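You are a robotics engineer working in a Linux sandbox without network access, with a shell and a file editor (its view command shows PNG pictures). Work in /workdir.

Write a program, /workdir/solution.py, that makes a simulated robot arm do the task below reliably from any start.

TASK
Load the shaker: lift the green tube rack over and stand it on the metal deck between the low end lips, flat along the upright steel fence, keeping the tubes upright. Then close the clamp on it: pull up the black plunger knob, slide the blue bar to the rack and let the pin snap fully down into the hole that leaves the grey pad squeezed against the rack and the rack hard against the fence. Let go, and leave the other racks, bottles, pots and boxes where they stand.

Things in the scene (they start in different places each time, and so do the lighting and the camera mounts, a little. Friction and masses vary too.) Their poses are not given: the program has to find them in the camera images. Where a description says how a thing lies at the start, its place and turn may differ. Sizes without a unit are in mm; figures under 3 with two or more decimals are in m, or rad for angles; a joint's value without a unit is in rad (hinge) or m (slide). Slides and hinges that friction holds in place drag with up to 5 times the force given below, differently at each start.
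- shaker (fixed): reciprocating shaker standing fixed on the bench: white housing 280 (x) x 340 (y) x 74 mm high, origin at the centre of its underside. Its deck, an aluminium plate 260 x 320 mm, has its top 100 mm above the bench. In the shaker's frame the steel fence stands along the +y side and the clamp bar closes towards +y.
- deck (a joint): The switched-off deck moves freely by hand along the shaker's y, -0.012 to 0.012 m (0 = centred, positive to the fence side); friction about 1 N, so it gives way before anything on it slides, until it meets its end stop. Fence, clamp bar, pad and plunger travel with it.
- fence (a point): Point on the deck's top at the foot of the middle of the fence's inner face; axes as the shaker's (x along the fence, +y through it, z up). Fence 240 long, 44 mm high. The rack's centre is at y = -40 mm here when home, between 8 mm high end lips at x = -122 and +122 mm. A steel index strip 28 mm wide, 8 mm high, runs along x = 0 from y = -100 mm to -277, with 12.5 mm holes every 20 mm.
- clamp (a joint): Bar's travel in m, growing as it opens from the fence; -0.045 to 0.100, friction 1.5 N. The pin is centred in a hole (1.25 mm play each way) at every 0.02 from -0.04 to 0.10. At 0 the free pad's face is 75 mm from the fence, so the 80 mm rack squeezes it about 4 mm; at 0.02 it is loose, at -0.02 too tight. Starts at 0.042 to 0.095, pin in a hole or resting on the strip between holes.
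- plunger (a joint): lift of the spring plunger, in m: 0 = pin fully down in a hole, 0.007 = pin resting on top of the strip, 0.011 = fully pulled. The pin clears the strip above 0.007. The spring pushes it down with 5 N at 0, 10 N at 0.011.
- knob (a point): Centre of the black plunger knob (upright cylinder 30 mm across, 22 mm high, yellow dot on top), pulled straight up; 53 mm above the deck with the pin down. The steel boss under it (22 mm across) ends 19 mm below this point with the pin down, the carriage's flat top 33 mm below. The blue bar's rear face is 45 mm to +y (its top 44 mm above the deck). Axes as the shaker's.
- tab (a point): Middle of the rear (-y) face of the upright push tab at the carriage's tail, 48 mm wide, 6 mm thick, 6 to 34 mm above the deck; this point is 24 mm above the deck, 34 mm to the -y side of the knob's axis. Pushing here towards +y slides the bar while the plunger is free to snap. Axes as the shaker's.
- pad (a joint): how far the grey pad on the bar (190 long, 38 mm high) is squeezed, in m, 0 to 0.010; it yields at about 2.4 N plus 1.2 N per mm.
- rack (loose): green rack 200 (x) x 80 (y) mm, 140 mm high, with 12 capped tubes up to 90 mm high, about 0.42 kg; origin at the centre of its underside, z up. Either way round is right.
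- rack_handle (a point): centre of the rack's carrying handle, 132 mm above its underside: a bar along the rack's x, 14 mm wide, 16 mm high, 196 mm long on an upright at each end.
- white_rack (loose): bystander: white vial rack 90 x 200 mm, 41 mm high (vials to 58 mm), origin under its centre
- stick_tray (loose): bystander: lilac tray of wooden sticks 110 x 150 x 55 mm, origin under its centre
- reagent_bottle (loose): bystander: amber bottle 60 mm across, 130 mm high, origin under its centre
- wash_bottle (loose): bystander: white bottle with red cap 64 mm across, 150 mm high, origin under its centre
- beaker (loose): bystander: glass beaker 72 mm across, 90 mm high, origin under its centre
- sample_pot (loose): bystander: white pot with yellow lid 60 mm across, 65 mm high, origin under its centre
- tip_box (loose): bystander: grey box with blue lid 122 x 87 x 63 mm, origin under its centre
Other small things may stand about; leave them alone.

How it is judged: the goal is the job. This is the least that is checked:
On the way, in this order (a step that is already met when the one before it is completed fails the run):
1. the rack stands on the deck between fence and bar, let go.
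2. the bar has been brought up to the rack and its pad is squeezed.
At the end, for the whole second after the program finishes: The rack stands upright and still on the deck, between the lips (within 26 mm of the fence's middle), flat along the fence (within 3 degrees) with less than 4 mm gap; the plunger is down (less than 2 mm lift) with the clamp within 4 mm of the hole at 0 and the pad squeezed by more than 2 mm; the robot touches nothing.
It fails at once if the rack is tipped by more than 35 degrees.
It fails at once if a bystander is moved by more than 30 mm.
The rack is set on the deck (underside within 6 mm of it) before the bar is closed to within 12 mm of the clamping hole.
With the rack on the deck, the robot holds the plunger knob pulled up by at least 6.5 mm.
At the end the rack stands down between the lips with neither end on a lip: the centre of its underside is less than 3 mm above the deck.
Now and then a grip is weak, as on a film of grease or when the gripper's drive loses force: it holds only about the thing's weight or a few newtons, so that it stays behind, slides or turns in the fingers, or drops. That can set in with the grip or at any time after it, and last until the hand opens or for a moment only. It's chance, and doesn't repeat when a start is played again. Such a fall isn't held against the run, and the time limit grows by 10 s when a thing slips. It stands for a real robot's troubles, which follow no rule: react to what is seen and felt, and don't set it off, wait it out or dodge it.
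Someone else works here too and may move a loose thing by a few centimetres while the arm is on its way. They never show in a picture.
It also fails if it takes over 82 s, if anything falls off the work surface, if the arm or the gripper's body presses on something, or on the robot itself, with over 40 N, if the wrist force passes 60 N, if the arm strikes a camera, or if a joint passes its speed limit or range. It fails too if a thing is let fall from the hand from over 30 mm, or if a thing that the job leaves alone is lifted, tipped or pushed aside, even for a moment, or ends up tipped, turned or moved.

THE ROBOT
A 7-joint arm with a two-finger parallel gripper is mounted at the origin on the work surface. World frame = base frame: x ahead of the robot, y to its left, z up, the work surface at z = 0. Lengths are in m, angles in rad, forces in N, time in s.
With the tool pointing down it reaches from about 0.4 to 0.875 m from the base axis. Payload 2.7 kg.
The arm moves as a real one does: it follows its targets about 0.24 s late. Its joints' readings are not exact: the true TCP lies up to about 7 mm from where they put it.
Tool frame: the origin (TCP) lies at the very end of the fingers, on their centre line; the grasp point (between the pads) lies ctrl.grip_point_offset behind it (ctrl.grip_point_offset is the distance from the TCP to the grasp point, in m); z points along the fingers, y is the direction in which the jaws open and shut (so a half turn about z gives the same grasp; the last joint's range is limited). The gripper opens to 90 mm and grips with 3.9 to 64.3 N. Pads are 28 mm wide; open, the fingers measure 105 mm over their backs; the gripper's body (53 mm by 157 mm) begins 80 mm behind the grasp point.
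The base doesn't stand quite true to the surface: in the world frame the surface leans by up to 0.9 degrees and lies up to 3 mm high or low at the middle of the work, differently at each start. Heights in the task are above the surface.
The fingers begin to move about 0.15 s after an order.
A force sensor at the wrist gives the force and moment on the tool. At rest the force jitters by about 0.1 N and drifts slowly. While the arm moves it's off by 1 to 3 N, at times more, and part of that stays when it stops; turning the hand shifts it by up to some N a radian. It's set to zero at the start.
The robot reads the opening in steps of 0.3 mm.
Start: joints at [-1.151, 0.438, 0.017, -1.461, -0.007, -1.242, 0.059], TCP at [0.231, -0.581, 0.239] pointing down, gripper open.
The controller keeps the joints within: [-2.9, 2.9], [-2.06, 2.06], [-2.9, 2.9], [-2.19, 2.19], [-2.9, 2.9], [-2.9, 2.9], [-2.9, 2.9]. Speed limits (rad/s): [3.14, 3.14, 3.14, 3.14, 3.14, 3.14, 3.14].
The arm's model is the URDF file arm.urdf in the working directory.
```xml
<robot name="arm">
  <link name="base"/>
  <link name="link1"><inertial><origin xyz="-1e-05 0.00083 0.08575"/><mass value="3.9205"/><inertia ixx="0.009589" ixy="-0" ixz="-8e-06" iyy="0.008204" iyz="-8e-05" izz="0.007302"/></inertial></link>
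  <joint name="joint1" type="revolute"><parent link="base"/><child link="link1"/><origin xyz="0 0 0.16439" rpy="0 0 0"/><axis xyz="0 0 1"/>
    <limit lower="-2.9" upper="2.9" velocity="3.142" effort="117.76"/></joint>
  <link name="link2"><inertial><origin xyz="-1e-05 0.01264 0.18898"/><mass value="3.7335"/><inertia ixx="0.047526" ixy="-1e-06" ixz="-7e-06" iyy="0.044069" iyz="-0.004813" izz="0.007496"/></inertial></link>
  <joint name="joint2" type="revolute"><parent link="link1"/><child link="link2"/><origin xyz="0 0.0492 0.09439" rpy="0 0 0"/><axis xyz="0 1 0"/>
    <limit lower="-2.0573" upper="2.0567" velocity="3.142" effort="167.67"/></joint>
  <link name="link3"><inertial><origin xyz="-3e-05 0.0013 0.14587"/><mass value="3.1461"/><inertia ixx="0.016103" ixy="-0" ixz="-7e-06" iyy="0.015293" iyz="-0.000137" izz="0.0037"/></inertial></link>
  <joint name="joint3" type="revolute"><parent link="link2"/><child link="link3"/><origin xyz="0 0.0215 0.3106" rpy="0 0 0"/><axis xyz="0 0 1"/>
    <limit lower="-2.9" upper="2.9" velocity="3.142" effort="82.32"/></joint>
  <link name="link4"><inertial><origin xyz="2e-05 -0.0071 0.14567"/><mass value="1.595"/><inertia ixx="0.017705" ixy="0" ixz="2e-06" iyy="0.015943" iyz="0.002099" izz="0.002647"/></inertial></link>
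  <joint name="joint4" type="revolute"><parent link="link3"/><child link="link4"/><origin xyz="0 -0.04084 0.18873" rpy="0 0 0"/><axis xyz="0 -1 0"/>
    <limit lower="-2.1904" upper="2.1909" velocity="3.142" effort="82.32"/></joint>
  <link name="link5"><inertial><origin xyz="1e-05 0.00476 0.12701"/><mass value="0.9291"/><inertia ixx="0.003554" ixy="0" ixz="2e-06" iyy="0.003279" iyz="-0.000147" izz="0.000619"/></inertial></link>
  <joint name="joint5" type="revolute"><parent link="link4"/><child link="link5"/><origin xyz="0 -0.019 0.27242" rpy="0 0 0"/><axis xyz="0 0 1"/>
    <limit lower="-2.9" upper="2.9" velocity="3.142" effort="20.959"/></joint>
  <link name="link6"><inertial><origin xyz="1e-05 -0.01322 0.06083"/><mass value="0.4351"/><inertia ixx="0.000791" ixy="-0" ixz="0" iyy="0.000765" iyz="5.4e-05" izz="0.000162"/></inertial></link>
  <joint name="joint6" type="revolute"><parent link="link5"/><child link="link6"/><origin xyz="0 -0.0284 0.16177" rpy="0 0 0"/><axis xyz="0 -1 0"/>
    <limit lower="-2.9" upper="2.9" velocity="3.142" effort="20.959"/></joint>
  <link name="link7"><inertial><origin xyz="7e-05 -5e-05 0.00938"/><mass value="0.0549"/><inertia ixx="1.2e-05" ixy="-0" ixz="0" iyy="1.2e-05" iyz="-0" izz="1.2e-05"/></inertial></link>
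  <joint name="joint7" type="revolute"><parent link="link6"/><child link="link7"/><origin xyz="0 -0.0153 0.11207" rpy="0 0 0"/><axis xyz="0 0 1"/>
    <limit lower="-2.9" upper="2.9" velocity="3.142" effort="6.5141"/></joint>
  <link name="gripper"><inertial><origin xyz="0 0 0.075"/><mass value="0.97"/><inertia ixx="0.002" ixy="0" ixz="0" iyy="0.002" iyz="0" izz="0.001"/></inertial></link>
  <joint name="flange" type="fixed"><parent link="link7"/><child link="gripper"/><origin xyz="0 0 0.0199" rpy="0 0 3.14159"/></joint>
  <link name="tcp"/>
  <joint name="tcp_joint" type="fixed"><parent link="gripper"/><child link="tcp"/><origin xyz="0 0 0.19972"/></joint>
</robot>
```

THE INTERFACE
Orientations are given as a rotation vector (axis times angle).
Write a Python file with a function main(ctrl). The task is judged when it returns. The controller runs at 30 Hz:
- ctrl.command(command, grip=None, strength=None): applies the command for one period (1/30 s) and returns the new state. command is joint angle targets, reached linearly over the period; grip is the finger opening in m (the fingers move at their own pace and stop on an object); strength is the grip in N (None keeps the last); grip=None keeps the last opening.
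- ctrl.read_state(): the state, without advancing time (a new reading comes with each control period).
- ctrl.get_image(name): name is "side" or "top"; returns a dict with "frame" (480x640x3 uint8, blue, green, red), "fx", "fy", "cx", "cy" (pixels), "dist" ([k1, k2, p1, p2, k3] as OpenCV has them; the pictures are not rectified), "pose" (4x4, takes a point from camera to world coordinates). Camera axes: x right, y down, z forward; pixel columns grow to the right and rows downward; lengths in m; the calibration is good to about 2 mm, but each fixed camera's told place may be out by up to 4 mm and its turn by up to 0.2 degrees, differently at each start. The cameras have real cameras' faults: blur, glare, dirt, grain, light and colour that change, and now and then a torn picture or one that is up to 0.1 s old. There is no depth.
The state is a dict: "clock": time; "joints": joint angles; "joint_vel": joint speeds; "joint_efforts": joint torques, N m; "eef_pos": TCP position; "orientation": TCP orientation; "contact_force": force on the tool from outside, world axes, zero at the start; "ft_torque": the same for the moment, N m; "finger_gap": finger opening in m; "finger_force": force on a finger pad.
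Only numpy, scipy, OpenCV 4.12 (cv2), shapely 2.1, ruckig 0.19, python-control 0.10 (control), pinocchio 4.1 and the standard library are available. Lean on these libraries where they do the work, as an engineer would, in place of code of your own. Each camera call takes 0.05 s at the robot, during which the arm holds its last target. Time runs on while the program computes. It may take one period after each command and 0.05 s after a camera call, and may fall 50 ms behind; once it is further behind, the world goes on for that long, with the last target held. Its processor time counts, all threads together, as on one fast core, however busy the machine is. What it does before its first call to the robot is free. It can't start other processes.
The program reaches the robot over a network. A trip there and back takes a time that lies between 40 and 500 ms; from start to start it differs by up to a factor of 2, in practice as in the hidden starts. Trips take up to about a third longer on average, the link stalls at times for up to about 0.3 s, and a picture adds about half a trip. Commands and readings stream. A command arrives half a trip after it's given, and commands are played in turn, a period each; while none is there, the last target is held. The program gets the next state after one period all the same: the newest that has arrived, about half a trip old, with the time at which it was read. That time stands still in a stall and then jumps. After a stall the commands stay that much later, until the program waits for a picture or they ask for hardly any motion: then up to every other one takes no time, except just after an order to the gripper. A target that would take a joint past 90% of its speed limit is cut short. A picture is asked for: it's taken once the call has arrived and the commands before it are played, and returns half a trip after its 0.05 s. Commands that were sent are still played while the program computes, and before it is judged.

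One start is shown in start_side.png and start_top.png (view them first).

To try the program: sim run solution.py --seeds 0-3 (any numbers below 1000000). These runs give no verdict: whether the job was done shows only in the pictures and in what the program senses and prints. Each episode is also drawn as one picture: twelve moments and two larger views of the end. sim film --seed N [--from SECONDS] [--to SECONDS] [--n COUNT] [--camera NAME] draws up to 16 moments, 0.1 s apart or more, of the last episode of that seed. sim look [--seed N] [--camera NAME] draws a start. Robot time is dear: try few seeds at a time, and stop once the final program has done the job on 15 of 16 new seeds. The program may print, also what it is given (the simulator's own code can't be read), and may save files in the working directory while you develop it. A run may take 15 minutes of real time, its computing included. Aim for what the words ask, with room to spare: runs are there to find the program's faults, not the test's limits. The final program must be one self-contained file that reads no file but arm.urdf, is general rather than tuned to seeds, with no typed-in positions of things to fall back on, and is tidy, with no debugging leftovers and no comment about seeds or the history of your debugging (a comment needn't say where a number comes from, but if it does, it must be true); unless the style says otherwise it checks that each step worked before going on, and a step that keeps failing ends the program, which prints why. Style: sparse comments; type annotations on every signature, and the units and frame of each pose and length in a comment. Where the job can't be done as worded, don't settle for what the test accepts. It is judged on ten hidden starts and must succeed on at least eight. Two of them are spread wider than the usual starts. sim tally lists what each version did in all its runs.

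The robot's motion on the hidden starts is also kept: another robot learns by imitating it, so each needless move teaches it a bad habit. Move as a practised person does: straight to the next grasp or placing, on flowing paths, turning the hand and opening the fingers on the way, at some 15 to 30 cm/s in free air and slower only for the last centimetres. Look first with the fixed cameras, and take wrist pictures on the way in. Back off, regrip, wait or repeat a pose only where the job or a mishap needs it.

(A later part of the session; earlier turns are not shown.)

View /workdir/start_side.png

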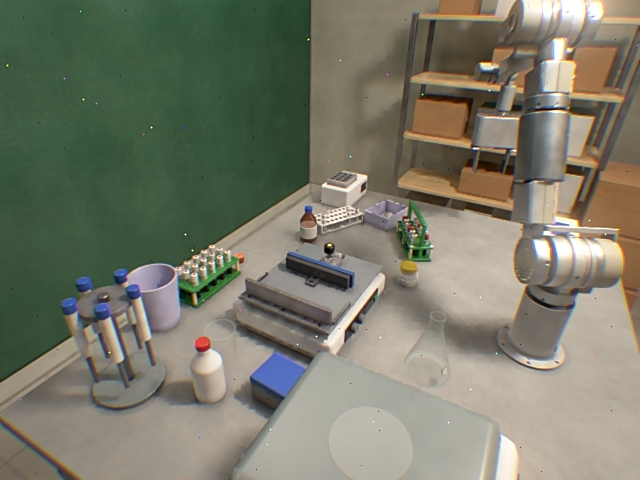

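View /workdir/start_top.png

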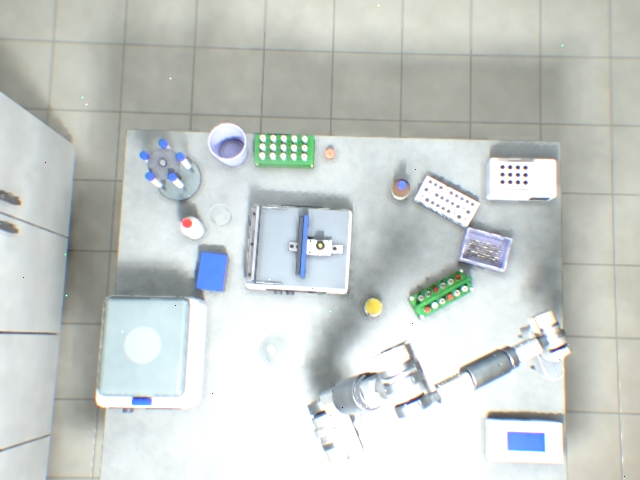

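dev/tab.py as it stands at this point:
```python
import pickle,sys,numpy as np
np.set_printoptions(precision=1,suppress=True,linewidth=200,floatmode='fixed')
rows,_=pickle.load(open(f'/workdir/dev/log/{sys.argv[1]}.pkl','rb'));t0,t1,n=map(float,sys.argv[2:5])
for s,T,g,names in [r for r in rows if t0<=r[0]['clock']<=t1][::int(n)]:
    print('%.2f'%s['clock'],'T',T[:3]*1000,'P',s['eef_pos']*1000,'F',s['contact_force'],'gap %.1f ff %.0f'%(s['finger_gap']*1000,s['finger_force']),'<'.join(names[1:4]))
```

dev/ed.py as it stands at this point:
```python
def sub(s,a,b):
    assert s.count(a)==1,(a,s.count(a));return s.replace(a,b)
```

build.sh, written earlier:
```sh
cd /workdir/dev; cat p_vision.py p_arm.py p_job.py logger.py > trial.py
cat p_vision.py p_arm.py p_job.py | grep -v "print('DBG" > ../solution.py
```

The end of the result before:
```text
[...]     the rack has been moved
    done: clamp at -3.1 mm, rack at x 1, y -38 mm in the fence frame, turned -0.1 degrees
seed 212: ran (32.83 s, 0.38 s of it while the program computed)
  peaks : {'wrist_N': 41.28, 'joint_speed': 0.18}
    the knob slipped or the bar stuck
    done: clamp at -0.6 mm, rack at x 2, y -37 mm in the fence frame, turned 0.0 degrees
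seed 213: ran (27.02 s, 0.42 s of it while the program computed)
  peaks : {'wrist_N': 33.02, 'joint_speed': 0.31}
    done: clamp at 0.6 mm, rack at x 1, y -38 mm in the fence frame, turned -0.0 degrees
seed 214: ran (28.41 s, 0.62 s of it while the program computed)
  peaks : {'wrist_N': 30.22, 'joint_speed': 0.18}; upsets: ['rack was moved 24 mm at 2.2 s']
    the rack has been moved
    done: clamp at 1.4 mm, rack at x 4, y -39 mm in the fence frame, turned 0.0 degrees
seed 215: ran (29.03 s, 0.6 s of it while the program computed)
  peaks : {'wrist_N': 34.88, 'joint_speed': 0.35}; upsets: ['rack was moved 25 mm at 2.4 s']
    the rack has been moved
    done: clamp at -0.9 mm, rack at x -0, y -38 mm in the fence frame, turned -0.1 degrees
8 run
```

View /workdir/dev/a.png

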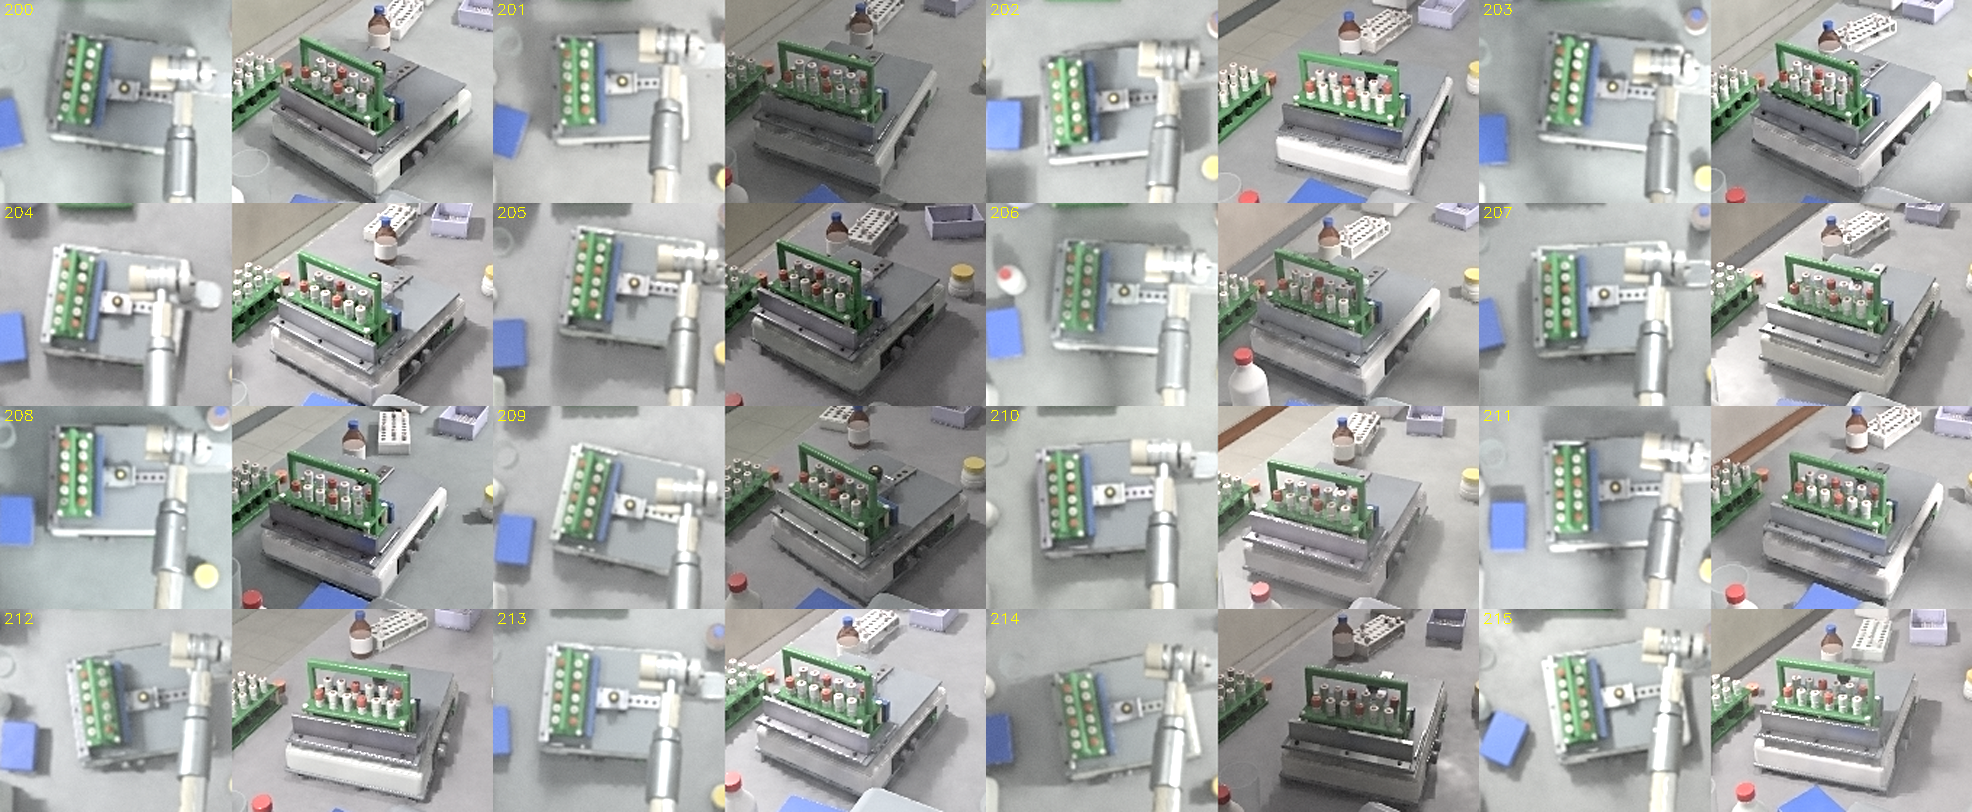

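```bash
cd /workdir; (sim run dev/trial.py --seeds 211-212; sim run dev/trial.py --seeds 207) | grep -E "seed|peaks|pull|slid|push|final|deck|done|knob|LOG|fence|shaker" | cut -c1-150
```

```text
seed 211: ran (29.39 s, 0.65 s of it while the program computed)
  peaks (forces smoothed over 0.04 s; joint_speed as a share of its limit): {'wrist_N': 33.0, 'joint_speed': 0.18}; upsets: ['rack was moved 22 mm at 
    0.5 DBG fence [ 1.5 75.   3.  75. ] [74.5 57.4] [27, 16]
    0.5 DBG fence [ 1.5 75.   1.5 75. ] [74.  56.9] [27, 17]
    0.5 DBG deck [68. 94. 83. 61. 94. 88.] 7.1
    0.5 DBG shaker [543.1 230.5 100.4] [73.  75.  -9.5] [ 474.9 -283.8   -1.2 -520.6   -6.2    2.2    0. ]
    18.3 DBG pull [ 10.9  -0.1 -15.2] [  -0.3 -225.1   49.6]
    21.1 DBG slid False [ 13.8  -6.2 -10.9] [   0.3 -136.8   49.9] 8.3
    24.7 DBG push [  6.2 -22.5   2.1] [   0.2 -126.7   30.2] 8.5
    27.9 DBG fence [ 1.5 -1.8  3.  -4.3] [ 9.5 25.9] [10, 26]
    27.9 DBG final [[29. 58. 22.]] -1.6 [  0.9 -37.5  -1.5]
    27.9 DBG deck 10.5
    27.9 done: clamp at -1.8 mm, rack at x 1, y -37 mm in the fence frame, turned -0.1 degrees
    LOG 24055007
seed 212: ran (32.91 s, 0.5 s of it while the program computed)
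  peaks (forces smoothed over 0.04 s; joint_speed as a share of its limit): {'wrist_N': 41.13, 'joint_speed': 0.18}
    0.4 DBG fence [-0.  80.  -1.5 80. ] [117.6  52.5] [45, 21]
    0.4 DBG fence [-0.  79.5 -1.5 80.5] [118.7  53.5] [46, 22]
    0.4 DBG deck [64. 95. 91. 48. 82. 69.] 1.3
    0.4 DBG shaker [548.6 228.2  98.4] [140.6  79.5  -7.5] [  507.5  -302.     -0.5 -1139.8    10.      1.6     0. ]
    17.5 DBG pull [  9.9  -1.7 -14.8] [  -0.5 -229.5   56.5]
    18.0 DBG slid True [ 16.5  -2.5 -34.8] [  -0.7 -229.4   56.8] 98.9
    18.2 the knob slipped or the bar stuck
    22.0 DBG pull [  8.8  -2.5 -14.2] [  -0.4 -229.5   57.4]
    25.0 DBG slid False [ 7.  -4.7 -9.4] [   0.  -139.3   55.4] 8.8
    28.4 DBG push [  4.1 -18.4  -3.1] [  -0.  -127.9   30.6] 9.8
    31.4 DBG fence [-0.  -0.6 -1.5  0.4] [43.8 19.7] [44, 20]
    31.4 DBG final [[44. 88. 34.]] -3.6 [  2.  -36.7   0.9]
    31.4 DBG deck 10.5
    31.4 done: clamp at -0.6 mm, rack at x 2, y -37 mm in the fence frame, turned -0.0 degrees
    LOG 24062292
seed 211 drawn, picture: /workdir/pics/film_71_211.png
seed 212 drawn, picture: /workdir/pics/film_71_212.png
seed 207: ran (27.28 s, 0.69 s of it while the program computed)
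  peaks (forces smoothed over 0.04 s; joint_speed as a share of its limit): {'wrist_N': 32.01, 'joint_speed': 0.17}; upsets: ['rack was moved 16 mm at
    0.3 DBG fence [-1.5 95.  -1.5 95. ] [100.3  58.8] [41, 10]
    0.3 DBG fence [-0.  95.5 -1.5 95. ] [99.5 59.3] [43, 9]
    0.3 DBG deck [60. 93. 78. 52. 76. 44.] 7.2
    0.3 DBG shaker [543.3 255.   99.9] [41.  95.5  3.5] [ 459.8 -378.5    1.9 -663.8   -3.3    4.5    0. ]
    16.7 DBG pull [  9.9  -1.5 -14.6] [  -0.2 -245.6   49.5]
    19.9 DBG slid False [ 11.6  -5.1 -17.1] [   0.6 -149.9   49.6] 8.4
    23.1 DBG push [  2.9 -18.5   5.9] [   0.5 -140.1   30.2] 8.4
    25.9 DBG fence [-0.   0.9 -0.   1.9] [32.4  8.7] [32, 9]
    25.9 DBG final [[57. 90. 40.]] -2.8 [ -0.2 -38.6  -1.5]
    25.9 DBG deck 11.0
    25.9 done: clamp at 0.9 mm, rack at x -0, y -39 mm in the fence frame, turned -0.1 degrees
    LOG 24148251
seed 207 drawn, picture: /workdir/pics/film_72_207.png
```

```bash
cd /workdir && grep -n "def pull_knob" -A95 dev/p_job.py; sim tally | tail -20
```

```text
306:    def pull_knob(self, baseline: Array) -> bool:
307-        """Pull until the plunger's stop adds to its spring; baseline is the unloaded wrist force (N, world)."""
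308-        arm = self.arm
309-
310-        def done() -> bool:
311-            return arm.weak or self.felt(baseline)[2] < -14
312-
313-        arm.relax()
314-        if not arm.move([(arm.target + up(0.008), 0.03), (arm.target + up(PULL + 0.015), 0.01)], done, 0.1):
315-            arm.hold(0.5, done)
316-        print('DBG pull', self.felt(baseline), self.where() * 1000)
317-        return done() and not arm.weak
318-
319-    def drag_knob(self, closed: float, baseline: Array) -> None:
320-        """Take the pulled knob to about 9 mm short of y = closed (m, fence frame), unless it slips or sticks."""
321-        arm = self.arm
322-
323-        def troubled() -> bool:
324-            force = self.felt(baseline)
325-            return arm.weak or force[2] > -3.5 or abs(force[1]) > 16 or np.linalg.norm(force) > 38
326-
327-        # The arm is soft: it has to be led by a few millimetres to bear the spring and the drag.
328-        x, y, z = self.where()
329-        arm.step(self.at(x, y, z + 0.0035))
330-        goal = closed - (0.003 if y < closed - 0.008 else 0.013)
331-        stopped = arm.move([(self.at(x, goal, z + 0.0035), 0.045)], troubled, 0.2) or arm.settle(troubled, 0.015)
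332-        short = closed - 0.009 - self.where()[1]
333-        if not stopped and short > 0.003:
334-            if not arm.move([(arm.target + self.change(0, short, 0), 0.03)], troubled, 0.1):
335-                arm.settle(troubled, 0.02)
336-        print('DBG slid', stopped, self.felt(baseline), self.where() * 1000, round((closed - self.where()[1]) * 1000, 1))
337-
338-    def push_tab(self) -> float:
339-        """Let go of the knob and push the tab with the rear finger until the bar stops dead; its travel (m)."""
340-        arm = self.arm
341-        x, y, _ = self.where()
342-        behind = 0.005  # m between finger and tab on the way down
343-        y += TAB_OPENING / 2 - KNOB_TO_TAB - behind
344-        arm.release(TAB_OPENING)
345-        baseline = arm.force
346-        if arm.move([(self.at(x, y, 0.045), 0.06), (self.at(x, y, 0.031), 0.04)], lambda: self.felt(baseline)[2] > 6, 0.15):
347-            arm.relax()
348-        track: list[tuple[float, float]] = []  # s; m, the TCP's y in the fence frame
349-
350-        def stopped() -> bool:
351-            now, here = arm.state["clock"], self.where()[1]
352-            track.append((now, here))
353-            push = -self.felt(baseline)[1]
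354-            return push > 27 or (push > 18 and here - np.interp(now - 0.3, *zip(*track)) < 0.0003)
355-
356-        if not arm.move([(arm.target + self.change(0, 0.065, 0), 0.018)], stopped, 0.15):
357-            raise Failed("nothing stops the bar")
358-        travel = self.where()[1] - y - behind
359-        print('DBG push', self.felt(baseline), self.where() * 1000, round(travel * 1000, 1))
360-        arm.relax()
361-        arm.move([(arm.target + self.change(0, -0.004, 0.004), 0.04)], ease=0.1)
362-        return travel
363-
364-    def inspect(self, knob: float) -> None:
365-        """Measure the clamp, the deck and the rack anew, the knob being roughly at y (m, fence frame)."""
366-        old = self.shaker
367-        along, pushed = old.local(self.rack)[0], DECK_STOP - old.deck
368-        racks = [old.pose_at((along, moved - RACK_HALF_WIDTH, 0)) for moved in (pushed, pushed + 0.012, pushed - 0.012, 0)]
369-        bar = old.pose_at((0, knob + KNOB_TO_BAR, 0))
370-        for _ in range(TRIES):
371-            views = self.look("top", "side")
372-            rack = fit_rack(views, racks, STANDING)
373-            # The rack hides the clamp from the side camera.
374-            cue = (views[0], BLUE, bar[2] + BAR_HEIGHT, bar_pattern)
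375-            stripe = next(search([cue], (bar[:2] - 0.03, bar[:2] + 0.03), np.array([old.yaw])))
376-            guess = old.pose_at((0, old.local(np.r_[stripe[:2], bar[2]])[1] - KNOB_TO_BAR, 0))
377-            carriage, match = fit(CARRIAGE, views[:1], guess, (0.003, 0.005, 0, 0.005, 0, 0, 0))
378-            if rack is None or match.max() < 0.4:
379-                continue
380-            closed = transform(carriage[:3], old.yaw) @ transform((0, KNOB_TO_FENCE, 0))
381-            fence = -old.local(closed[:3, 3])[1]  # m, clamp travel if the deck had stayed where it was
382-            clamp, _ = spot_fence(views, closed, fence + np.arange(-0.008, 0.032, 0.0005))
383-            frame = closed @ transform((0, clamp, 0))
384-            self.shaker, self.rack = Shaker(frame, clamp, old.deck + old.local(frame[:3, 3])[1]), rack
385-            print('DBG final', (match * 100).round(), round((old.local(carriage)[1] - knob) * 1000, 1), self.shaker.local(rack) * 1000)
386-            if not self.rack_is_seated():
387-                raise Failed("the rack has shifted out of its place on the deck")
388-            return
389-        raise Failed("cannot see whether the clamp is closed")
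390-
391-
392-def main(ctrl: Any) -> None:
393-    try:
394-        job = Job(ctrl)
395-        job.load()
396-        job.close_clamp()
397-    except Failed as reason:
398-        print(f"stopped: {reason}")
399-        return
400-    x, y, _ = job.shaker.local(job.rack) * 1000
401-    print(f"done: clamp at {job.shaker.clamp * 1000:.1f} mm, rack at x {x:.0f}, y {y:.0f} mm in the fence frame, "
versions 1-3: 23 runs
version 4, dev/trial.py: 8 runs, on seeds 4-11; peak wrist force 36 N, highest fall 0 mm, largest shift of a thing to be left alone 0 mm
version 5, dev/fa.py: 1 runs, on seeds 12; peak wrist force 34 N, highest fall 0 mm, largest shift of a thing to be left alone 0 mm
version 6, dev/fb.py: 1 runs, on seeds 13; peak wrist force 32 N, highest fall 0 mm, largest shift of a thing to be left alone 0 mm
version 7, dev/fc.py: 1 runs, on seeds 14; peak wrist force 31 N, highest fall 40 mm, largest shift of a thing to be left alone 0 mm
version 8, dev/fa.py: 1 runs, on seeds 15; peak wrist force 5 N, highest fall 38 mm, largest shift of a thing to be left alone 1 mm
version 9, dev/fb.py: 1 runs, on seeds 16; peak wrist force 30 N, highest fall 0 mm, largest shift of a thing to be left alone 0 mm
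version 10, dev/trial.py: 6 runs, on seeds 8-9,17-20; peak wrist force 35 N, highest fall 0 mm, largest shift of a thing to be left alone 0 mm
version 11, solution.py: 8 runs, on seeds 100-107; peak wrist force 33 N, highest fall 0 mm, largest shift of a thing to be left alone 0 mm
version 12, dev/trial.py: 1 runs, on seeds 102; peak wrist force 23 N, highest fall 0 mm, largest shift of a thing to be left alone 0 mm
version 13, dev/trial.py: 2 runs, on seeds 20,102; peak wrist force 35 N, highest fall 0 mm, largest shift of a thing to be left alone 0 mm
version 14, solution.py as it stands: 16 runs, on seeds 200-215; peak wrist force 41 N, highest fall 0 mm, largest shift of a thing to be left alone 0 mm
version 15, dev/trial.py: 3 runs, on seeds 207,211-212; peak wrist force 41 N, highest fall 0 mm, largest shift of a thing to be left alone 0 mm
```

```bash
cd /workdir && python tab.py 24062292 15.8 19.0 2 2>&1 | head -70; sed -n 255,305p dev/p_job.py; grep -n "def relax" -A14 dev/p_arm.py; cat tab.py
```

```text
python3.13: can't open file '/workdir/tab.py': [Errno 2] No such file or directory
        for _ in range(TRIES):
            self.hover_over_knob()
            travel = self.push_tab() if self.slide_bar() else None
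            knob = self.where()[1]
            self.clear_view()
            self.inspect(knob)
            if travel is not None:
                print('DBG deck', round(self.shaker.deck * 1000, 1))
                self.shaker.deck = DECK_STOP
                # Past the hole the bar can move 5 mm at most, so after a longer push only the pin can have stopped it.
                tightest = -0.01 if travel > 0.006 else -0.0025
                if tightest < self.shaker.clamp < 0.01:
                    return
            print(f"the pin is not in the clamping hole (clamp at {self.shaker.clamp * 1000:.0f} mm)")
        raise Failed("cannot get the pin into the clamping hole")

    def slide_bar(self) -> bool:
        """Slide the bar by its knob until the pin is between the loose hole and the clamping hole.

        True with the knob still in the hand, False with the hand open.
        """
        arm = self.arm
        closed = -KNOB_TO_FENCE + DECK_STOP - self.shaker.deck  # m, fence frame: knob's y with the deck at its stop
        knob = -KNOB_TO_FENCE - self.shaker.clamp
        for _ in range(TRIES):
            if not self.straddle_knob(knob):
                break
            baseline = arm.force
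            pulled = arm.grip(KNOB_WIDTH) and self.pull_knob(baseline)
            if pulled:
                self.drag_knob(closed, baseline)
            arm.relax()
            arm.hold(0.2)
            if pulled and 0 < closed - self.where()[1] < 0.013:
                return True
            print("the knob slipped or the bar stuck")
            arm.settle(slack=0.02)
            knob = self.where()[1]
            arm.relax()
            arm.release(KNOB_OPENING)
        return False

    def straddle_knob(self, knob: float) -> bool:
        """Lower the open fingers around the knob at y (m, fence frame); False if they land on top of it."""
        arm, baseline = self.arm, self.arm.force
        legs = [(self.at(0, knob, min(self.where()[2], 0.08)), 0.12), (self.at(0, knob, KNOB_HEIGHT - 0.008), 0.05)]
        if not arm.move(legs, lambda: self.felt(baseline)[2] > 6, 0.2):
            return True
        arm.relax()
        return self.where()[2] < KNOB_HEIGHT

108:    def relax(self) -> None:
109-        """Stop pressing on whatever holds the hand back."""
110-        self.step(np.r_[self.pose[:3], self.target[3]])
111-
112-    def grip(self, width: float) -> bool:
113-        """Close the fingers; True if they hold something of the given width (m)."""
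114-        self.opening = 0.0
115-        self.hold(1.6, lambda: self.gap < width - 0.005 or (self.gap < width + 0.004 and self.state["finger_force"] > 5))
116-        self.hold(0.2, lambda: not self.weak)
117-        return abs(self.gap - width) < 0.004 and not self.weak
118-
119-    def release(self, opening: float) -> None:
120-        """Open the fingers (m) until they are clear of what they held."""
121-        clear = min(self.gap + 0.01, opening - 0.003)
122-        self.opening = opening
cat: tab.py: No such file or directory
```

```bash
cd /workdir/dev && cat tab.py; python tab.py 24062292 15.8 19.0 2 2>&1 | head -70; ls -t log | head -5
```

```text
import pickle,sys,numpy as np
np.set_printoptions(precision=1,suppress=True,linewidth=200,floatmode='fixed')
rows,_=pickle.load(open(f'/workdir/dev/log/{sys.argv[1]}.pkl','rb'));t0,t1,n=map(float,sys.argv[2:5])
for s,T,g,names in [r for r in rows if t0<=r[0]['clock']<=t1][::int(n)]:
    print('%.2f'%s['clock'],'T',T[:3]*1000,'P',s['eef_pos']*1000,'F',s['contact_force'],'gap %.1f ff %.0f'%(s['finger_gap']*1000,s['finger_force']),'<'.join(names[1:4]))
15.80 T [580.6  -0.2 152.7] P [580.6  -0.3 143.8] F [-2.1 -0.2  1.3] gap 29.3 ff 50 move<pull_knob<slide_bar
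15.88 T [580.6  -0.2 153.4] P [580.6  -0.3 143.8] F [-1.5  0.0  0.9] gap 29.3 ff 50 move<pull_knob<slide_bar
15.94 T [580.6  -0.2 154.1] P [580.4  -0.3 143.8] F [ 3.5 -0.5 -1.6] gap 29.3 ff 50 move<pull_knob<slide_bar
16.01 T [580.6  -0.2 154.7] P [580.3  -0.3 144.0] F [ 5.7  0.0 -5.4] gap 29.3 ff 50 move<pull_knob<slide_bar
16.05 T [580.6  -0.2 155.4] P [580.3  -0.3 144.4] F [ 5.8 -0.6 -5.7] gap 29.3 ff 50 move<pull_knob<slide_bar
16.12 T [580.6  -0.2 156.1] P [580.3  -0.3 144.9] F [ 5.7 -0.7 -5.7] gap 29.3 ff 50 move<pull_knob<slide_bar
16.12 T [580.6  -0.2 156.7] P [580.3  -0.3 144.9] F [ 5.7 -0.7 -5.7] gap 29.3 ff 50 move<pull_knob<slide_bar
16.12 T [580.6  -0.2 157.4] P [580.3  -0.3 144.9] F [ 5.7 -0.7 -5.7] gap 29.3 ff 50 move<pull_knob<slide_bar
16.12 T [580.6  -0.2 158.1] P [580.3  -0.3 144.9] F [ 5.7 -0.7 -5.7] gap 29.3 ff 50 move<pull_knob<slide_bar
16.41 T [580.6  -0.2 158.7] P [580.2  -0.3 147.3] F [ 6.5 -0.4 -7.2] gap 29.3 ff 50 move<pull_knob<slide_bar
16.46 T [580.6  -0.2 159.4] P [580.2  -0.3 147.6] F [ 6.1 -0.4 -7.2] gap 29.3 ff 50 move<pull_knob<slide_bar
16.53 T [580.6  -0.2 160.1] P [580.2  -0.3 147.8] F [ 6.3 -0.5 -7.5] gap 29.3 ff 50 move<pull_knob<slide_bar
16.60 T [580.6  -0.2 160.7] P [580.2  -0.3 148.0] F [ 6.1 -0.7 -7.6] gap 29.3 ff 50 move<pull_knob<slide_bar
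16.67 T [580.6  -0.2 161.4] P [580.2  -0.3 148.4] F [ 6.4 -0.2 -7.7] gap 29.3 ff 50 move<pull_knob<slide_bar
16.72 T [580.6  -0.2 162.1] P [580.2  -0.3 148.7] F [ 6.6 -0.6 -7.6] gap 29.3 ff 50 move<pull_knob<slide_bar
16.81 T [580.6  -0.2 162.7] P [580.2  -0.3 149.4] F [ 6.6 -0.4 -7.8] gap 29.3 ff 50 move<pull_knob<slide_bar
16.83 T [580.6  -0.2 163.4] P [580.2  -0.3 149.6] F [ 6.6 -0.4 -8.0] gap 29.3 ff 50 move<pull_knob<slide_bar
16.93 T [580.6  -0.2 164.1] P [580.2  -0.3 150.4] F [ 6.7 -0.4 -8.6] gap 29.3 ff 50 move<pull_knob<slide_bar
17.01 T [580.6  -0.2 164.7] P [580.2  -0.2 151.1] F [ 7.0 -0.6 -9.0] gap 29.3 ff 50 move<pull_knob<slide_bar
17.07 T [580.6  -0.2 165.4] P [580.2  -0.2 151.6] F [ 7.0 -0.3 -9.1] gap 29.3 ff 50 move<pull_knob<slide_bar
17.13 T [580.6  -0.2 166.1] P [580.1  -0.2 152.2] F [ 7.3 -0.9 -8.9] gap 29.3 ff 50 move<pull_knob<slide_bar
17.21 T [580.6  -0.2 166.7] P [580.1  -0.2 152.9] F [ 7.3 -0.1 -8.7] gap 29.3 ff 50 move<pull_knob<slide_bar
17.27 T [580.6  -0.2 167.4] P [580.1  -0.2 153.5] F [ 7.4 -0.4 -9.6] gap 29.3 ff 50 move<pull_knob<slide_bar
17.32 T [580.6  -0.2 168.1] P [580.1  -0.2 153.9] F [ 6.7 -0.6 -9.9] gap 29.3 ff 50 move<pull_knob<slide_bar
17.40 T [580.6  -0.2 168.7] P [580.1  -0.2 154.6] F [  7.3  -0.1 -10.3] gap 29.3 ff 50 move<pull_knob<slide_bar
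17.45 T [580.6  -0.2 169.4] P [580.1  -0.2 154.9] F [  7.7  -0.6 -15.2] gap 29.3 ff 50 move<pull_knob<slide_bar
17.54 T [580.6  -0.2 169.7] P [580.0  -0.2 154.9] F [  9.3  -0.6 -16.7] gap 29.3 ff 50 move<pull_knob<slide_bar
17.60 T [580.0  -0.2 158.4] P [580.0  -0.2 155.0] F [  9.9  -1.0 -20.8] gap 29.3 ff 50 move<drag_knob<slide_bar
17.67 T [580.0  -0.1 158.4] P [580.0  -0.2 155.0] F [ 10.9  -0.5 -23.6] gap 29.3 ff 50 move<drag_knob<slide_bar
17.71 T [579.9   0.4 158.4] P [579.9  -0.2 155.0] F [ 11.7  -1.0 -25.5] gap 29.3 ff 50 move<drag_knob<slide_bar
17.81 T [579.7   1.9 158.4] P [579.9  -0.2 155.1] F [ 13.0  -0.6 -30.3] gap 29.3 ff 50 move<drag_knob<slide_bar
17.87 T [579.4   4.3 158.4] P [579.9  -0.2 155.1] F [ 14.2  -0.5 -32.6] gap 29.3 ff 50 move<drag_knob<slide_bar
17.92 T [579.0   7.2 158.4] P [579.8  -0.2 155.2] F [ 14.9  -0.7 -35.1] gap 29.3 ff 50 move<drag_knob<slide_bar
18.01 T [579.8  -0.1 155.2] P [579.8  -0.1 155.2] F [ 15.5  -0.1 -37.7] gap 29.3 ff 50 relax<slide_bar<close_clamp
18.06 T [579.8  -0.1 155.2] P [579.8  -0.1 155.2] F [ 15.5  -0.2 -37.7] gap 29.3 ff 50 hold<slide_bar<close_clamp
18.14 T [579.8  -0.1 155.2] P [579.9  -0.1 155.2] F [ 11.8  -0.1 -35.3] gap 29.3 ff 50 hold<slide_bar<close_clamp
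18.19 T [579.8  -0.1 155.2] P [580.0  -0.1 155.1] F [  9.9   0.6 -27.0] gap 29.3 ff 50 hold<slide_bar<close_clamp
18.27 T [580.0  -0.2 155.0] P [580.1  -0.2 155.0] F [  7.4   1.0 -18.5] gap 29.3 ff 50 relax<slide_bar<close_clamp
18.32 T [580.0  -0.2 155.0] P [580.1  -0.1 154.9] F [  6.7  -1.0 -15.6] gap 29.3 ff 50 hold<release<slide_bar
18.40 T [580.0  -0.2 155.0] P [580.0   0.5 154.8] F [  4.9   1.4 -10.4] gap 29.3 ff 50 hold<release<slide_bar
18.47 T [580.0  -0.2 155.0] P [580.1   0.5 154.4] F [  3.8   1.7 -10.2] gap 29.3 ff 50 hold<release<slide_bar
18.53 T [580.0  -0.2 155.0] P [580.1   0.5 154.1] F [  3.8   1.9 -10.7] gap 29.3 ff 50 hold<release<slide_bar
18.59 T [580.0  -0.2 155.0] P [580.1   0.5 154.0] F [  3.6   2.0 -10.5] gap 29.3 ff 50 hold<release<slide_bar
18.67 T [580.0  -0.2 155.0] P [579.8   0.5 153.9] F [-2.6  1.0 -1.2] gap 34.3 ff 0 hold<release<slide_bar
18.73 T [580.0  -0.2 155.0] P [579.9   0.5 154.0] F [-1.6  0.5 -0.7] gap 41.3 ff 0 hold<release<slide_bar
18.80 T [580.0  -0.2 155.0] P [579.9   0.4 154.0] F [-1.8  0.3 -0.1] gap 49.3 ff 0 move<straddle_knob<slide_bar
18.85 T [580.1  -0.1 154.6] P [579.9   0.4 154.0] F [-1.2  0.2 -0.4] gap 53.7 ff 0 move<straddle_knob<slide_bar
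18.94 T [580.2  -0.1 153.3] P [579.4   0.4 153.7] F [-1.8 -0.1  0.3] gap 55.6 ff 0 move<straddle_knob<slide_bar
19.00 T [580.4  -0.1 150.9] P [579.2   0.4 153.5] F [-1.6 -0.3 -0.2] gap 56.0 ff 0 move<straddle_knob<slide_bar
24148251.pkl
24062292.pkl
24055007.pkl
23526884.pkl
23452143.pkl
```

```bash
cd /workdir && cp solution.py dev/solution_v14.py && python - <<'E'
import sys; sys.path.insert(0,'dev')
from ed import sub
p='dev/p_job.py'; s=open(p).read()
s=sub(s,"up(PULL + 0.015), 0.01)]","up(PULL + 0.015), 0.008)]")
s=sub(s,"""        arm = self.arm

        def troubled() -> bool:
            force = self.felt(baseline)
            return arm.weak or force[2] > -3.5 or abs(force[1]) > 16 or np.linalg.norm(force) > 38
""","""        arm = self.arm
        eased = arm.state["clock"] + 1.0  # s; until then the pull's overshoot is still felt

        def troubled() -> bool:
            force = self.felt(baseline)
            strained = arm.state["clock"] > eased and np.linalg.norm(force) > 38
            return arm.weak or force[2] > -3.5 or abs(force[1]) > 16 or strained
""")
open(p,'w').write(s)
E
sh dev/build.sh; diff dev/solution_v14.py solution.py; grep -n -i -E "dbg|seed" solution.py; sim run solution.py --seeds 212 2>&1 | tail; sim run solution.py --seeds 300-307 2>&1 | tail -60
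```

```text
926c926
<         if not arm.move([(arm.target + up(0.008), 0.03), (arm.target + up(PULL + 0.015), 0.01)], done, 0.1):
---
>         if not arm.move([(arm.target + up(0.008), 0.03), (arm.target + up(PULL + 0.015), 0.008)], done, 0.1):
932a933
>         eased = arm.state["clock"] + 1.0  # s; until then the pull's overshoot is still felt
936c937,938
<             return arm.weak or force[2] > -3.5 or abs(force[1]) > 16 or np.linalg.norm(force) > 38
---
>             strained = arm.state["clock"] > eased and np.linalg.norm(force) > 38
>             return arm.weak or force[2] > -3.5 or abs(force[1]) > 16 or strained
seed 212: ran (28.83 s, 0.43 s of it while the program computed)
  peaks (forces smoothed over 0.04 s; joint_speed as a share of its limit): {'wrist_N': 37.74, 'joint_speed': 0.18}
  printed:
    done: clamp at -0.6 mm, rack at x 2, y -37 mm in the fence frame, turned -0.0 degrees
seed 212 drawn, picture: /workdir/pics/film_73_212.png
1 run
seed 300: ran (26.46 s, 0.59 s of it while the program computed)
  peaks (forces smoothed over 0.04 s; joint_speed as a share of its limit): {'wrist_N': 27.26, 'joint_speed': 0.26}; upsets: ['rack was moved 15 mm at 2.0 s']
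  printed:
    the rack has been moved
    done: clamp at 0.6 mm, rack at x 3, y -38 mm in the fence frame, turned 0.0 degrees
seed 301: ran (26.41 s, 0.63 s of it while the program computed)
  peaks (forces smoothed over 0.04 s; joint_speed as a share of its limit): {'wrist_N': 28.4, 'joint_speed': 0.34}; upsets: ['rack was moved 23 mm at 1.6 s']
  printed:
    the rack has been moved
    done: clamp at 1.0 mm, rack at x -0, y -37 mm in the fence frame, turned 0.1 degrees
seed 302: ran (29.11 s, 0.62 s of it while the program computed)
  peaks (forces smoothed over 0.04 s; joint_speed as a share of its limit): {'wrist_N': 30.09, 'joint_speed': 0.22}; upsets: ['rack was moved 35 mm at 2.7 s']
  printed:
    the rack has been moved
    done: clamp at 1.8 mm, rack at x 2, y -40 mm in the fence frame, turned 0.1 degrees
seed 303: ran (25.42 s, 0.5 s of it while the program computed)
  peaks (forces smoothed over 0.04 s; joint_speed as a share of its limit): {'wrist_N': 30.45, 'joint_speed': 0.19}
  printed:
    done: clamp at 0.5 mm, rack at x 1, y -38 mm in the fence frame, turned -0.1 degrees
seed 304: ran (26.29 s, 0.43 s of it while the program computed)
  peaks (forces smoothed over 0.04 s; joint_speed as a share of its limit): {'wrist_N': 27.4, 'joint_speed': 0.26}
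  printed:
    done: clamp at 1.0 mm, rack at x 1, y -38 mm in the fence frame, turned -0.1 degrees
seed 305: ran (29.56 s, 0.64 s of it while the program computed)
  peaks (forces smoothed over 0.04 s; joint_speed as a share of its limit): {'wrist_N': 35.21, 'joint_speed': 0.2}; upsets: ['rack was moved 32 mm at 2.1 s']
  printed:
    the rack has been moved
    done: clamp at 1.1 mm, rack at x -0, y -40 mm in the fence frame, turned -0.1 degrees
seed 306: ran (28.09 s, 0.62 s of it while the program computed)
  peaks (forces smoothed over 0.04 s; joint_speed as a share of its limit): {'wrist_N': 29.9, 'joint_speed': 0.27}; upsets: ['rack was moved 31 mm at 2.1 s']
  printed:
    the rack has been moved
    done: clamp at 0.4 mm, rack at x 0, y -37 mm in the fence frame, turned 0.0 degrees
seed 307: ran (26.5 s, 0.44 s of it while the program computed)
  peaks (forces smoothed over 0.04 s; joint_speed as a share of its limit): {'wrist_N': 31.25, 'joint_speed': 0.17}
  printed:
    done: clamp at 1.0 mm, rack at x 1, y -39 mm in the fence frame, turned -0.1 degrees
seed 300 drawn, picture: /workdir/pics/film_81_300.png
seed 301 drawn, picture: /workdir/pics/film_81_301.png
seed 302 drawn, picture: /workdir/pics/film_81_302.png
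seed 303 drawn, picture: /workdir/pics/film_81_303.png
seed 304 drawn, picture: /workdir/pics/film_81_304.png
seed 305 drawn, picture: /workdir/pics/film_81_305.png
seed 306 drawn, picture: /workdir/pics/film_81_306.png
seed 307 drawn, picture: /workdir/pics/film_81_307.png
8 run
```

```bash
cd /workdir && sim run solution.py --seeds 308-315 2>&1 | tail -60; python -c "
import cv2;print(cv2.imread('pics/film_81_300.png').shape)"
```

View /workdir/pics/film_81_302.png

```text
seed 308: ran (26.25 s, 0.64 s of it while the program computed)
  peaks (forces smoothed over 0.04 s; joint_speed as a share of its limit): {'wrist_N': 28.79, 'joint_speed': 0.21}; upsets: ['rack was moved 21 mm at 2.0 s']
  printed:
    the rack has been moved
    done: clamp at 0.6 mm, rack at x 3, y -39 mm in the fence frame, turned 0.2 degrees
seed 309: ran (25.32 s, 0.53 s of it while the program computed)
  peaks (forces smoothed over 0.04 s; joint_speed as a share of its limit): {'wrist_N': 30.09, 'joint_speed': 0.27}
  printed:
    done: clamp at 0.3 mm, rack at x 1, y -38 mm in the fence frame, turned 0.1 degrees
seed 310: ran (27.08 s, 0.43 s of it while the program computed)
  peaks (forces smoothed over 0.04 s; joint_speed as a share of its limit): {'wrist_N': 32.67, 'joint_speed': 0.21}
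  printed:
    done: clamp at -0.9 mm, rack at x 0, y -38 mm in the fence frame, turned -0.2 degrees
seed 311: ran (26.27 s, 0.53 s of it while the program computed)
  peaks (forces smoothed over 0.04 s; joint_speed as a share of its limit): {'wrist_N': 35.15, 'joint_speed': 0.19}
  printed:
    done: clamp at 0.6 mm, rack at x 2, y -38 mm in the fence frame, turned 0.1 degrees
seed 312: ran (28.72 s, 1.57 s of it while the program computed)
  peaks (forces smoothed over 0.04 s; joint_speed as a share of its limit): {'wrist_N': 32.85, 'joint_speed': 0.18}; upsets: ['rack was moved 31 mm at 3.2 s']
  printed:
    the rack has been moved
    done: clamp at 1.4 mm, rack at x 1, y -38 mm in the fence frame, turned 0.0 degrees
seed 313: ran (28.39 s, 0.62 s of it while the program computed)
  peaks (forces smoothed over 0.04 s; joint_speed as a share of its limit): {'wrist_N': 30.55, 'joint_speed': 0.19}; upsets: ['rack was moved 16 mm at 2.2 s']
  printed:
    the rack has been moved
    done: clamp at 0.2 mm, rack at x 2, y -40 mm in the fence frame, turned 0.2 degrees
seed 314: ran (27.31 s, 0.66 s of it while the program computed)
  peaks (forces smoothed over 0.04 s; joint_speed as a share of its limit): {'wrist_N': 28.06, 'joint_speed': 0.27}; upsets: ['rack was moved 18 mm at 2.4 s']
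  printed:
    the rack has been moved
    done: clamp at -0.3 mm, rack at x 2, y -37 mm in the fence frame, turned 0.1 degrees
seed 315: ran (27.18 s, 0.46 s of it while the program computed)
  peaks (forces smoothed over 0.04 s; joint_speed as a share of its limit): {'wrist_N': 28.84, 'joint_speed': 0.26}
  printed:
    done: clamp at 1.1 mm, rack at x 2, y -39 mm in the fence frame, turned 0.0 degrees
seed 308 drawn, picture: /workdir/pics/film_89_308.png
seed 309 drawn, picture: /workdir/pics/film_89_309.png
seed 310 drawn, picture: /workdir/pics/film_89_310.png
seed 311 drawn, picture: /workdir/pics/film_89_311.png
seed 312 drawn, picture: /workdir/pics/film_89_312.png
seed 313 drawn, picture: /workdir/pics/film_89_313.png
seed 314 drawn, picture: /workdir/pics/film_89_314.png
seed 315 drawn, picture: /workdir/pics/film_89_315.png
8 run
(1125, 1200, 3)
```

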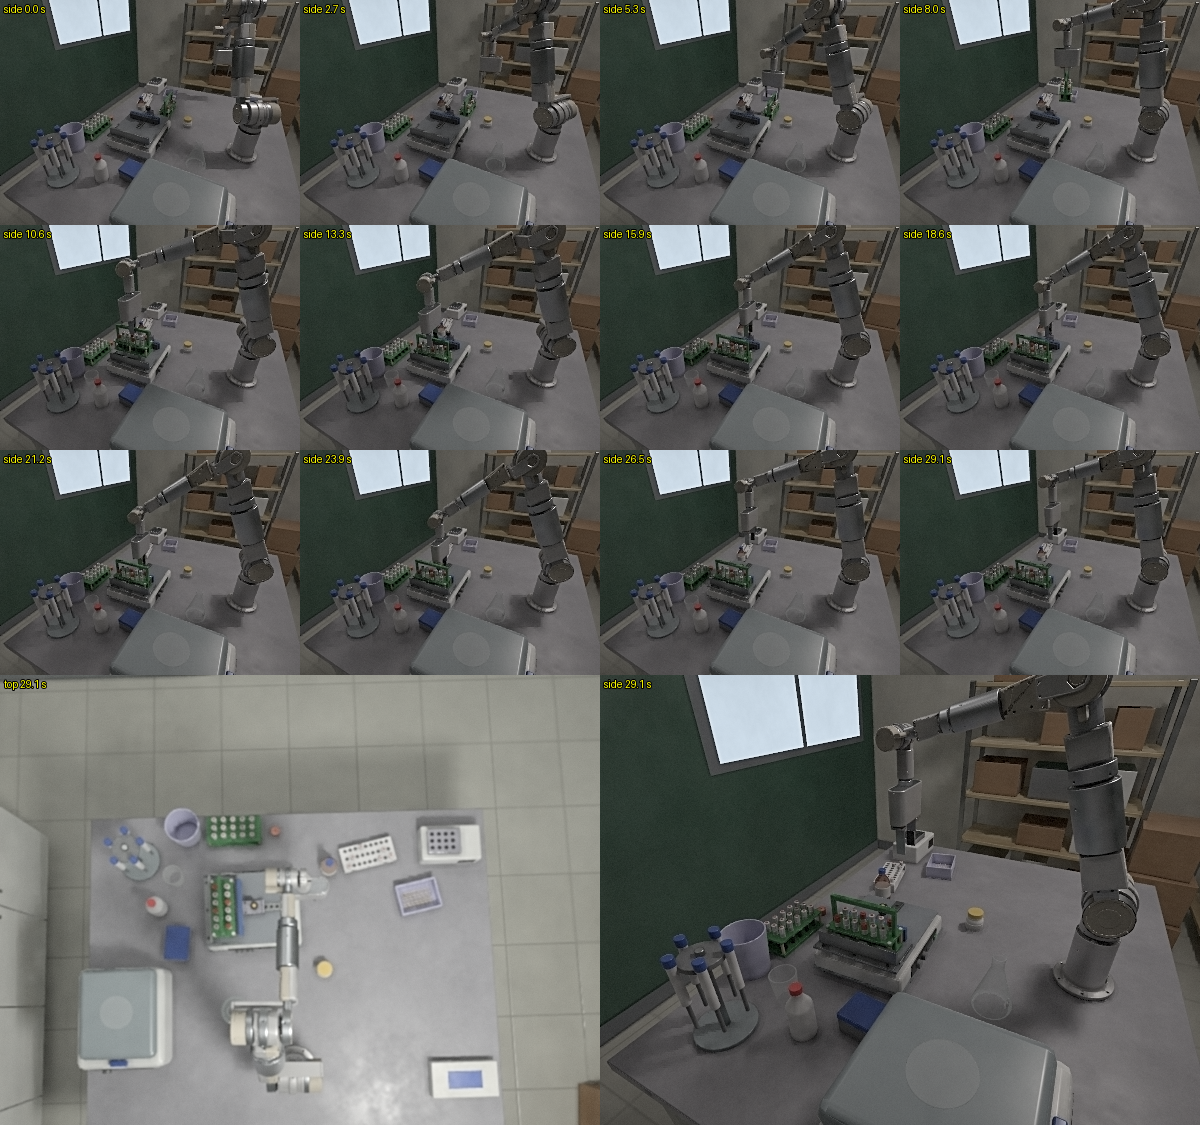

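```bash
cd /workdir && python - <<'E'
import cv2,glob,numpy as np
t=[]
for s in range(300,316):
    im=cv2.imread(glob.glob(f'pics/film_8*_{s}.png')[0])[675:]
    a=cv2.resize(im[140:340,140:400],(390,300),interpolation=cv2.INTER_CUBIC)
    cv2.putText(a,str(s),(5,20),0,0.7,(0,255,255),2); t.append(a)
cv2.imwrite('dev/a.png',np.vstack([np.hstack(t[i:i+4]) for i in range(0,16,4)]))
E
sim tally | tail -2; grep -n "open(\|urdf" solution.py
```

View /workdir/dev/a.png

```text
version 15, dev/trial.py: 3 runs, on seeds 207,211-212; peak wrist force 41 N, highest fall 0 mm, largest shift of a thing to be left alone 0 mm
version 16, solution.py as it stands: 17 runs, on seeds 212,300-315; peak wrist force 38 N, highest fall 0 mm, largest shift of a thing to be left alone 0 mm
515:        self.model = pin.buildModelFromUrdf("arm.urdf")
```

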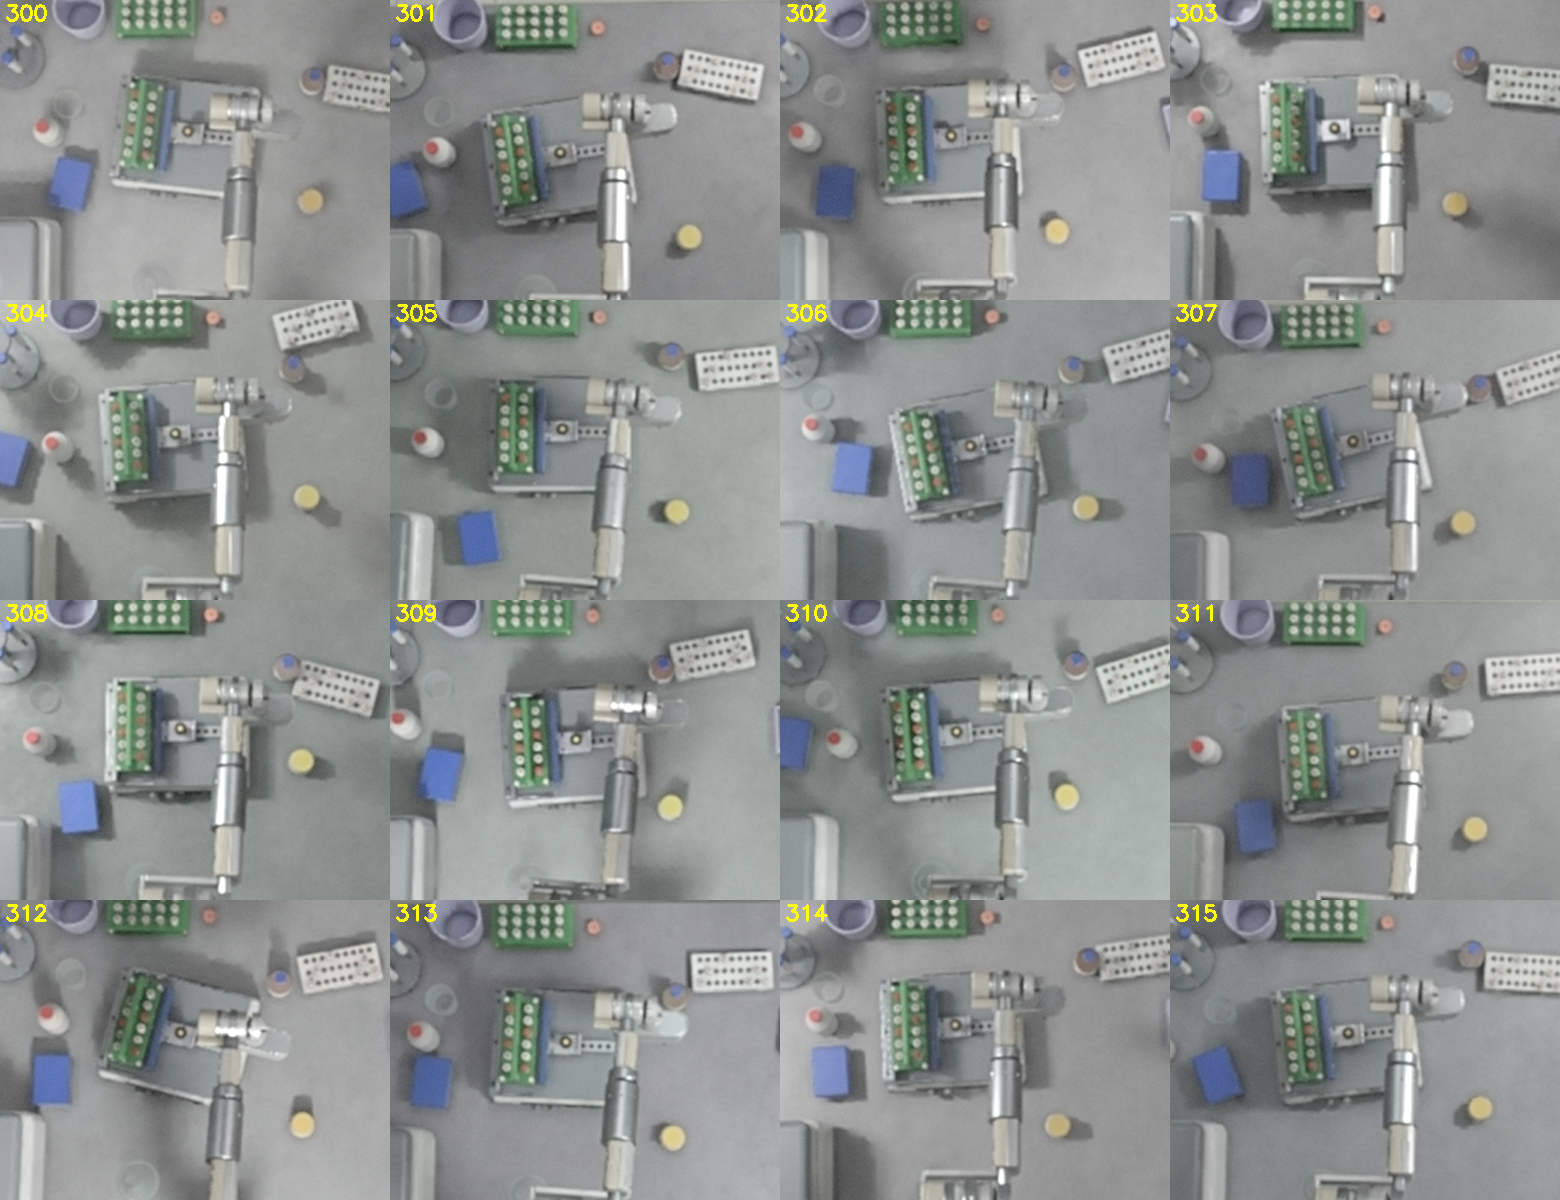

